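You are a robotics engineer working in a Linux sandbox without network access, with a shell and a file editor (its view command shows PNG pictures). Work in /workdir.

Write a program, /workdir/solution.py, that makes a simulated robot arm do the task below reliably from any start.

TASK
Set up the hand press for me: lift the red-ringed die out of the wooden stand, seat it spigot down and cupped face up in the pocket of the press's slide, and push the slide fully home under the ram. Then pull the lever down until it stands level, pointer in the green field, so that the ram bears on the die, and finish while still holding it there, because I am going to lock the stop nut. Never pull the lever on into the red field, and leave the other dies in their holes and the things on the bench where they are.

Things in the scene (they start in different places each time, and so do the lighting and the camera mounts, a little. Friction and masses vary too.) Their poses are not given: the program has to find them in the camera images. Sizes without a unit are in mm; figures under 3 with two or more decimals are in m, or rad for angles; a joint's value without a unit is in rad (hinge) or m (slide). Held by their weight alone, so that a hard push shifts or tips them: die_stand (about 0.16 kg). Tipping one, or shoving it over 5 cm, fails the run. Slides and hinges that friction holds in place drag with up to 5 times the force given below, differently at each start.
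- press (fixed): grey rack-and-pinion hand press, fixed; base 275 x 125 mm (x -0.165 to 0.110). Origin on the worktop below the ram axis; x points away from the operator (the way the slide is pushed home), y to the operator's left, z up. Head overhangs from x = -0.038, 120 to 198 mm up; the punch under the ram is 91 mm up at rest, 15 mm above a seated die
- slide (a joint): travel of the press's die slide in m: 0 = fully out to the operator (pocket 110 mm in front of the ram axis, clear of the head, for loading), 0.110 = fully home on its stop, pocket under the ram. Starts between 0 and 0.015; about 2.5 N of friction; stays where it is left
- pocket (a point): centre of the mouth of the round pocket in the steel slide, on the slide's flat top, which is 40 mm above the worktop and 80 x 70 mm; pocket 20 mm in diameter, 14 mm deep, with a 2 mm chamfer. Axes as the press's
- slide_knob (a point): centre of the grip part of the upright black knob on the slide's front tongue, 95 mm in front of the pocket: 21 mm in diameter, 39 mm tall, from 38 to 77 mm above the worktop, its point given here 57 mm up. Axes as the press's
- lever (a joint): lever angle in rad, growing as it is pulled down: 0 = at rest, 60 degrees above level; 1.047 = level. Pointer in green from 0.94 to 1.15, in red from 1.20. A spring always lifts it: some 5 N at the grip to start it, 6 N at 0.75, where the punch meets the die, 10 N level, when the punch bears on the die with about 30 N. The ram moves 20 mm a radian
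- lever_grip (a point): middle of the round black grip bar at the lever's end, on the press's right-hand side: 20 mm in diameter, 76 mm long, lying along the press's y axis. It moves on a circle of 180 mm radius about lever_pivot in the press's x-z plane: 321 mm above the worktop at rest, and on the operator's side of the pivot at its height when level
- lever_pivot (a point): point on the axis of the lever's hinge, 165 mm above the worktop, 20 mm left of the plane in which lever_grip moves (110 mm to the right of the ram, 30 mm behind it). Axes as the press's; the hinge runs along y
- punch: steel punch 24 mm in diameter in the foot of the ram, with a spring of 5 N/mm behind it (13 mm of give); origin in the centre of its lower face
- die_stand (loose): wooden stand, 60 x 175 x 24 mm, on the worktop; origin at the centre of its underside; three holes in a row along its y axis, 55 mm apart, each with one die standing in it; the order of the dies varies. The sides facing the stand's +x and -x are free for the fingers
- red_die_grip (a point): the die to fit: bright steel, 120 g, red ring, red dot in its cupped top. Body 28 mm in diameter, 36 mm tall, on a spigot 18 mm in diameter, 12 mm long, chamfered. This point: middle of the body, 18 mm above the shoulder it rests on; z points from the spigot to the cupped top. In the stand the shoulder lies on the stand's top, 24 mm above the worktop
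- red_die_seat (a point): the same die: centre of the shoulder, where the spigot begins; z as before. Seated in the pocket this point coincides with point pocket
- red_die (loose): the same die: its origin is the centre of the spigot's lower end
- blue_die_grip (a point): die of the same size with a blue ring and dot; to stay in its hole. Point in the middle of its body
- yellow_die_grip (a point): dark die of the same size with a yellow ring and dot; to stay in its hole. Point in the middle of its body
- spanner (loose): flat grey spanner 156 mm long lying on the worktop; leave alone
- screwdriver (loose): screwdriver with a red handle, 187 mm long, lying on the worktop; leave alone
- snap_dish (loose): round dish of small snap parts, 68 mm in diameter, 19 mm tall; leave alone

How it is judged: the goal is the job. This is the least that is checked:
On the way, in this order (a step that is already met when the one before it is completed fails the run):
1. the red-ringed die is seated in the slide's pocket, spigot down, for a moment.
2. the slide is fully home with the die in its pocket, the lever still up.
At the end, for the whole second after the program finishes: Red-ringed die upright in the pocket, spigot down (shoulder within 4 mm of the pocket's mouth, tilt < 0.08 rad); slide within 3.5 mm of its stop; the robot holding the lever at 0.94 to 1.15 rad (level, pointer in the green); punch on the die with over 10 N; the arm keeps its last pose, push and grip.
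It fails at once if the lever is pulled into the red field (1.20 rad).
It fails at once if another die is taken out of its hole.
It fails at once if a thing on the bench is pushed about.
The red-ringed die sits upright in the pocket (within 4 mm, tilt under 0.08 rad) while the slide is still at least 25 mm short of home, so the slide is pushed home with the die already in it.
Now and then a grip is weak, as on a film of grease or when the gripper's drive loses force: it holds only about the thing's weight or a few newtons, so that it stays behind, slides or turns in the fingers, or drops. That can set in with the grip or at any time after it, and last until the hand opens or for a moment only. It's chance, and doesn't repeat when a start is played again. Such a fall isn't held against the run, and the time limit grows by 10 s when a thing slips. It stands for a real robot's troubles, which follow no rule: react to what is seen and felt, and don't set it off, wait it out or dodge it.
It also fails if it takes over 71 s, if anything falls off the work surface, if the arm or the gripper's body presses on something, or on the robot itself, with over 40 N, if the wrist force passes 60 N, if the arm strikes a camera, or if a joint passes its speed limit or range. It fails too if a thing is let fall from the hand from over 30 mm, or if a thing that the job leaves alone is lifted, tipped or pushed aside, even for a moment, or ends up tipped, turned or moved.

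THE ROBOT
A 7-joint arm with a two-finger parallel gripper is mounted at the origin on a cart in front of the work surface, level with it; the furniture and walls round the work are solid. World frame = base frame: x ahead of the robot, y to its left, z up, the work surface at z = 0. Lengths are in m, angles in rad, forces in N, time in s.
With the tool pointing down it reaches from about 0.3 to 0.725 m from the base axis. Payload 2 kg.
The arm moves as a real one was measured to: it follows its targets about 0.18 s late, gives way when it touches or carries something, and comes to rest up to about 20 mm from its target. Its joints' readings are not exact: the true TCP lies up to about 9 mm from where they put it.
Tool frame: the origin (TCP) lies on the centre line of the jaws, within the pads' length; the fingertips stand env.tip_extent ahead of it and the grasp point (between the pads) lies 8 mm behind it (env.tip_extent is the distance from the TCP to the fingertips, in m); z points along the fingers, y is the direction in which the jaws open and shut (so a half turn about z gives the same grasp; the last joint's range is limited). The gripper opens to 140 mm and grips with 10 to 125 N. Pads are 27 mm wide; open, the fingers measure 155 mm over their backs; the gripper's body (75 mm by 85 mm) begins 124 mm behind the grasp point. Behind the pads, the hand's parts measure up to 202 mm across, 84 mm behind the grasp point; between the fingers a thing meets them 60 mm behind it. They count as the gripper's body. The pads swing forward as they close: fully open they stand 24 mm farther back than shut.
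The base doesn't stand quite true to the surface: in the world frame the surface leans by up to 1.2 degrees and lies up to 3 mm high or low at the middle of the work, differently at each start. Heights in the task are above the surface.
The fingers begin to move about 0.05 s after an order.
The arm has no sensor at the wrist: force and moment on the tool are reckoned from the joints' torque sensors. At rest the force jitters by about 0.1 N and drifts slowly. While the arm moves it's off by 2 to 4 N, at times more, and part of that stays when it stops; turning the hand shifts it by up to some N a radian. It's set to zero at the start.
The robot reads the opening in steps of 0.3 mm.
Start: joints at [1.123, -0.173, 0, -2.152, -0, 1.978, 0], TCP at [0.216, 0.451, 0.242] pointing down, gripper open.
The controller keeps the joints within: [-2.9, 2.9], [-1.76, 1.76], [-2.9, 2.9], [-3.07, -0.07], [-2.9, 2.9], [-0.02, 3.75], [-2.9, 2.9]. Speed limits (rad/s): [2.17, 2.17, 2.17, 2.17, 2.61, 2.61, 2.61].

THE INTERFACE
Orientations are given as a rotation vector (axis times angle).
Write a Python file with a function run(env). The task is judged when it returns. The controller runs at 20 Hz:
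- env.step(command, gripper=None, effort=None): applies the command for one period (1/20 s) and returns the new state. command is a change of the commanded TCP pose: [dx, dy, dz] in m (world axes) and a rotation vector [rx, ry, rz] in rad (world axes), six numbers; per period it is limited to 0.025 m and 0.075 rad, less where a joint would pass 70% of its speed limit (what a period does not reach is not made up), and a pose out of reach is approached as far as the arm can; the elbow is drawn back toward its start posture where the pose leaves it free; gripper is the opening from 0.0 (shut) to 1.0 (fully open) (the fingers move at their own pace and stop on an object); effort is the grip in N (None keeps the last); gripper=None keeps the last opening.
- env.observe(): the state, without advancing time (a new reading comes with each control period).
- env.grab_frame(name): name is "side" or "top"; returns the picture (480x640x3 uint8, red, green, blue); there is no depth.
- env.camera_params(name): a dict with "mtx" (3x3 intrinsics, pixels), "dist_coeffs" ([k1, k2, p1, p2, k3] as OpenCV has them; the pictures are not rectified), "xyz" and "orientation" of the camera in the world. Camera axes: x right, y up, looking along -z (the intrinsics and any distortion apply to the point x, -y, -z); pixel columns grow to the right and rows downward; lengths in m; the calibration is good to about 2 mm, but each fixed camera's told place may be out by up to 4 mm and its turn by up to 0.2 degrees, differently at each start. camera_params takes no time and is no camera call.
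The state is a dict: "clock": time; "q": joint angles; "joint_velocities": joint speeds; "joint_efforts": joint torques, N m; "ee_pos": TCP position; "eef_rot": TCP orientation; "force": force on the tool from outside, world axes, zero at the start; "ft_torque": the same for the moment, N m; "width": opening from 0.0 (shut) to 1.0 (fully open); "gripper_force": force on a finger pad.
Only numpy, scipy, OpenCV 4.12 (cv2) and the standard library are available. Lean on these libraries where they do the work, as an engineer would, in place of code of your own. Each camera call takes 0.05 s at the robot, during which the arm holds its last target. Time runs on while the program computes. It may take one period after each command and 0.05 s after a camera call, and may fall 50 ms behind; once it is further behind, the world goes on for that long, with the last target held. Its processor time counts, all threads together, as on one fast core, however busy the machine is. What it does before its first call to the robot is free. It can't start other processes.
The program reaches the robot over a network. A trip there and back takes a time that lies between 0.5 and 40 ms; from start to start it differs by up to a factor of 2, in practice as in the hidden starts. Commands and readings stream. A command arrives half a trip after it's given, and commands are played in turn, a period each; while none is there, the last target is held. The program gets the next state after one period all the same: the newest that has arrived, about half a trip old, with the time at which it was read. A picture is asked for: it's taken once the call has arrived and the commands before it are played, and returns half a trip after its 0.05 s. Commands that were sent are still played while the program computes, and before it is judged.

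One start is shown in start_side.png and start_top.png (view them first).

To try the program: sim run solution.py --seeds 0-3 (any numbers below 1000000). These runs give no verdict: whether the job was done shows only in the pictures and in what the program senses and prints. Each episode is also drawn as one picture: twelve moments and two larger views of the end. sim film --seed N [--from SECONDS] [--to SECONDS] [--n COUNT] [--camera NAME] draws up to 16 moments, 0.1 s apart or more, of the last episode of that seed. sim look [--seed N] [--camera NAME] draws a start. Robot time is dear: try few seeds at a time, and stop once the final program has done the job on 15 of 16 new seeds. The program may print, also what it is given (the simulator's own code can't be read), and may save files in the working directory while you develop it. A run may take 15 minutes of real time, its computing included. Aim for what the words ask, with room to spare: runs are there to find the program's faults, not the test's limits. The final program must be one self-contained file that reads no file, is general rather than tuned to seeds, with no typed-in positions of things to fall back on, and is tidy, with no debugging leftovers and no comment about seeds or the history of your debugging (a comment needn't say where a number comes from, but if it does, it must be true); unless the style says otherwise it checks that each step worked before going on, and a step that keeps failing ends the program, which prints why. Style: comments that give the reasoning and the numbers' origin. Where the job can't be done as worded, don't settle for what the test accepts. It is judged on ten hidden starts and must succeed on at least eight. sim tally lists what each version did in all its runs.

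```bash
cd /workdir; ls -la; sim --help; nproc
```

View /workdir/start_side.png

View /workdir/start_top.png

```text
total 972
drwxr-xr-x  3 agent agent   4096 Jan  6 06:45 .
drwxr-xr-x 23 root  root    4096 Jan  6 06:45 ..
drwxr-xr-x  2 agent agent   4096 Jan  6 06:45 pics
-rw-r--r--  1 agent agent 504252 Jan  1  1970 start_side.png
-rw-r--r--  1 agent agent 472746 Jan  1  1970 start_top.png
usage: sim [-h] {run,look,film,tally} ...

positional arguments:
  {run,look,film,tally}

options:
  -h, --help            show this help message and exit
4
```

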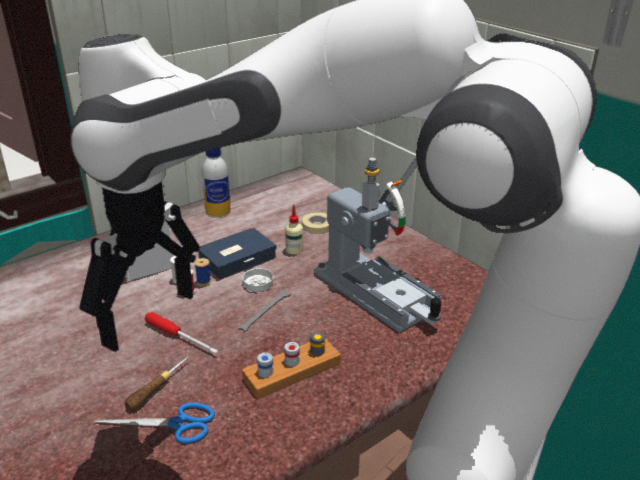

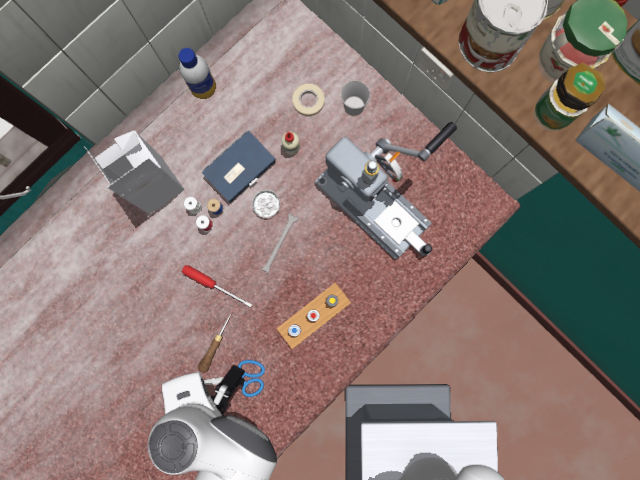

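```bash
cd /workdir; for c in run look film tally; do sim $c --help; done; ls pics; python3 -c "import cv2,scipy,numpy,sys;print(cv2.__version__,scipy.__version__,numpy.__version__,sys.version)"; pip list 2>/dev/null; time sim look --seed 1; ls pics
```

```text
usage: sim run [-h] [--seeds SEEDS] [--film] program

positional arguments:
  program

options:
  -h, --help     show this help message and exit
  --seeds SEEDS
  --film
usage: sim look [-h] [--seed SEED] [--camera CAMERA]

options:
  -h, --help       show this help message and exit
  --seed SEED
  --camera CAMERA
usage: sim film [-h] [--seed SEED] [--from START] [--to STOP] [--n N]
                [--camera CAMERA]

options:
  -h, --help       show this help message and exit
  --seed SEED
  --from START
  --to STOP
  --n N
  --camera CAMERA
usage: sim tally [-h] [program]

positional arguments:
  program

options:
  -h, --help  show this help message and exit
4.12.0 1.16.1 2.3.5 3.13.15 (main, Aug  5 2026, 12:25:43) [GCC 15.3.0]
picture: /workdir/pics/look_1.png
look_1.png

real	0m21.834s
user	0m0.051s
sys	0m0.004s
```

View /workdir/pics/look_1.png

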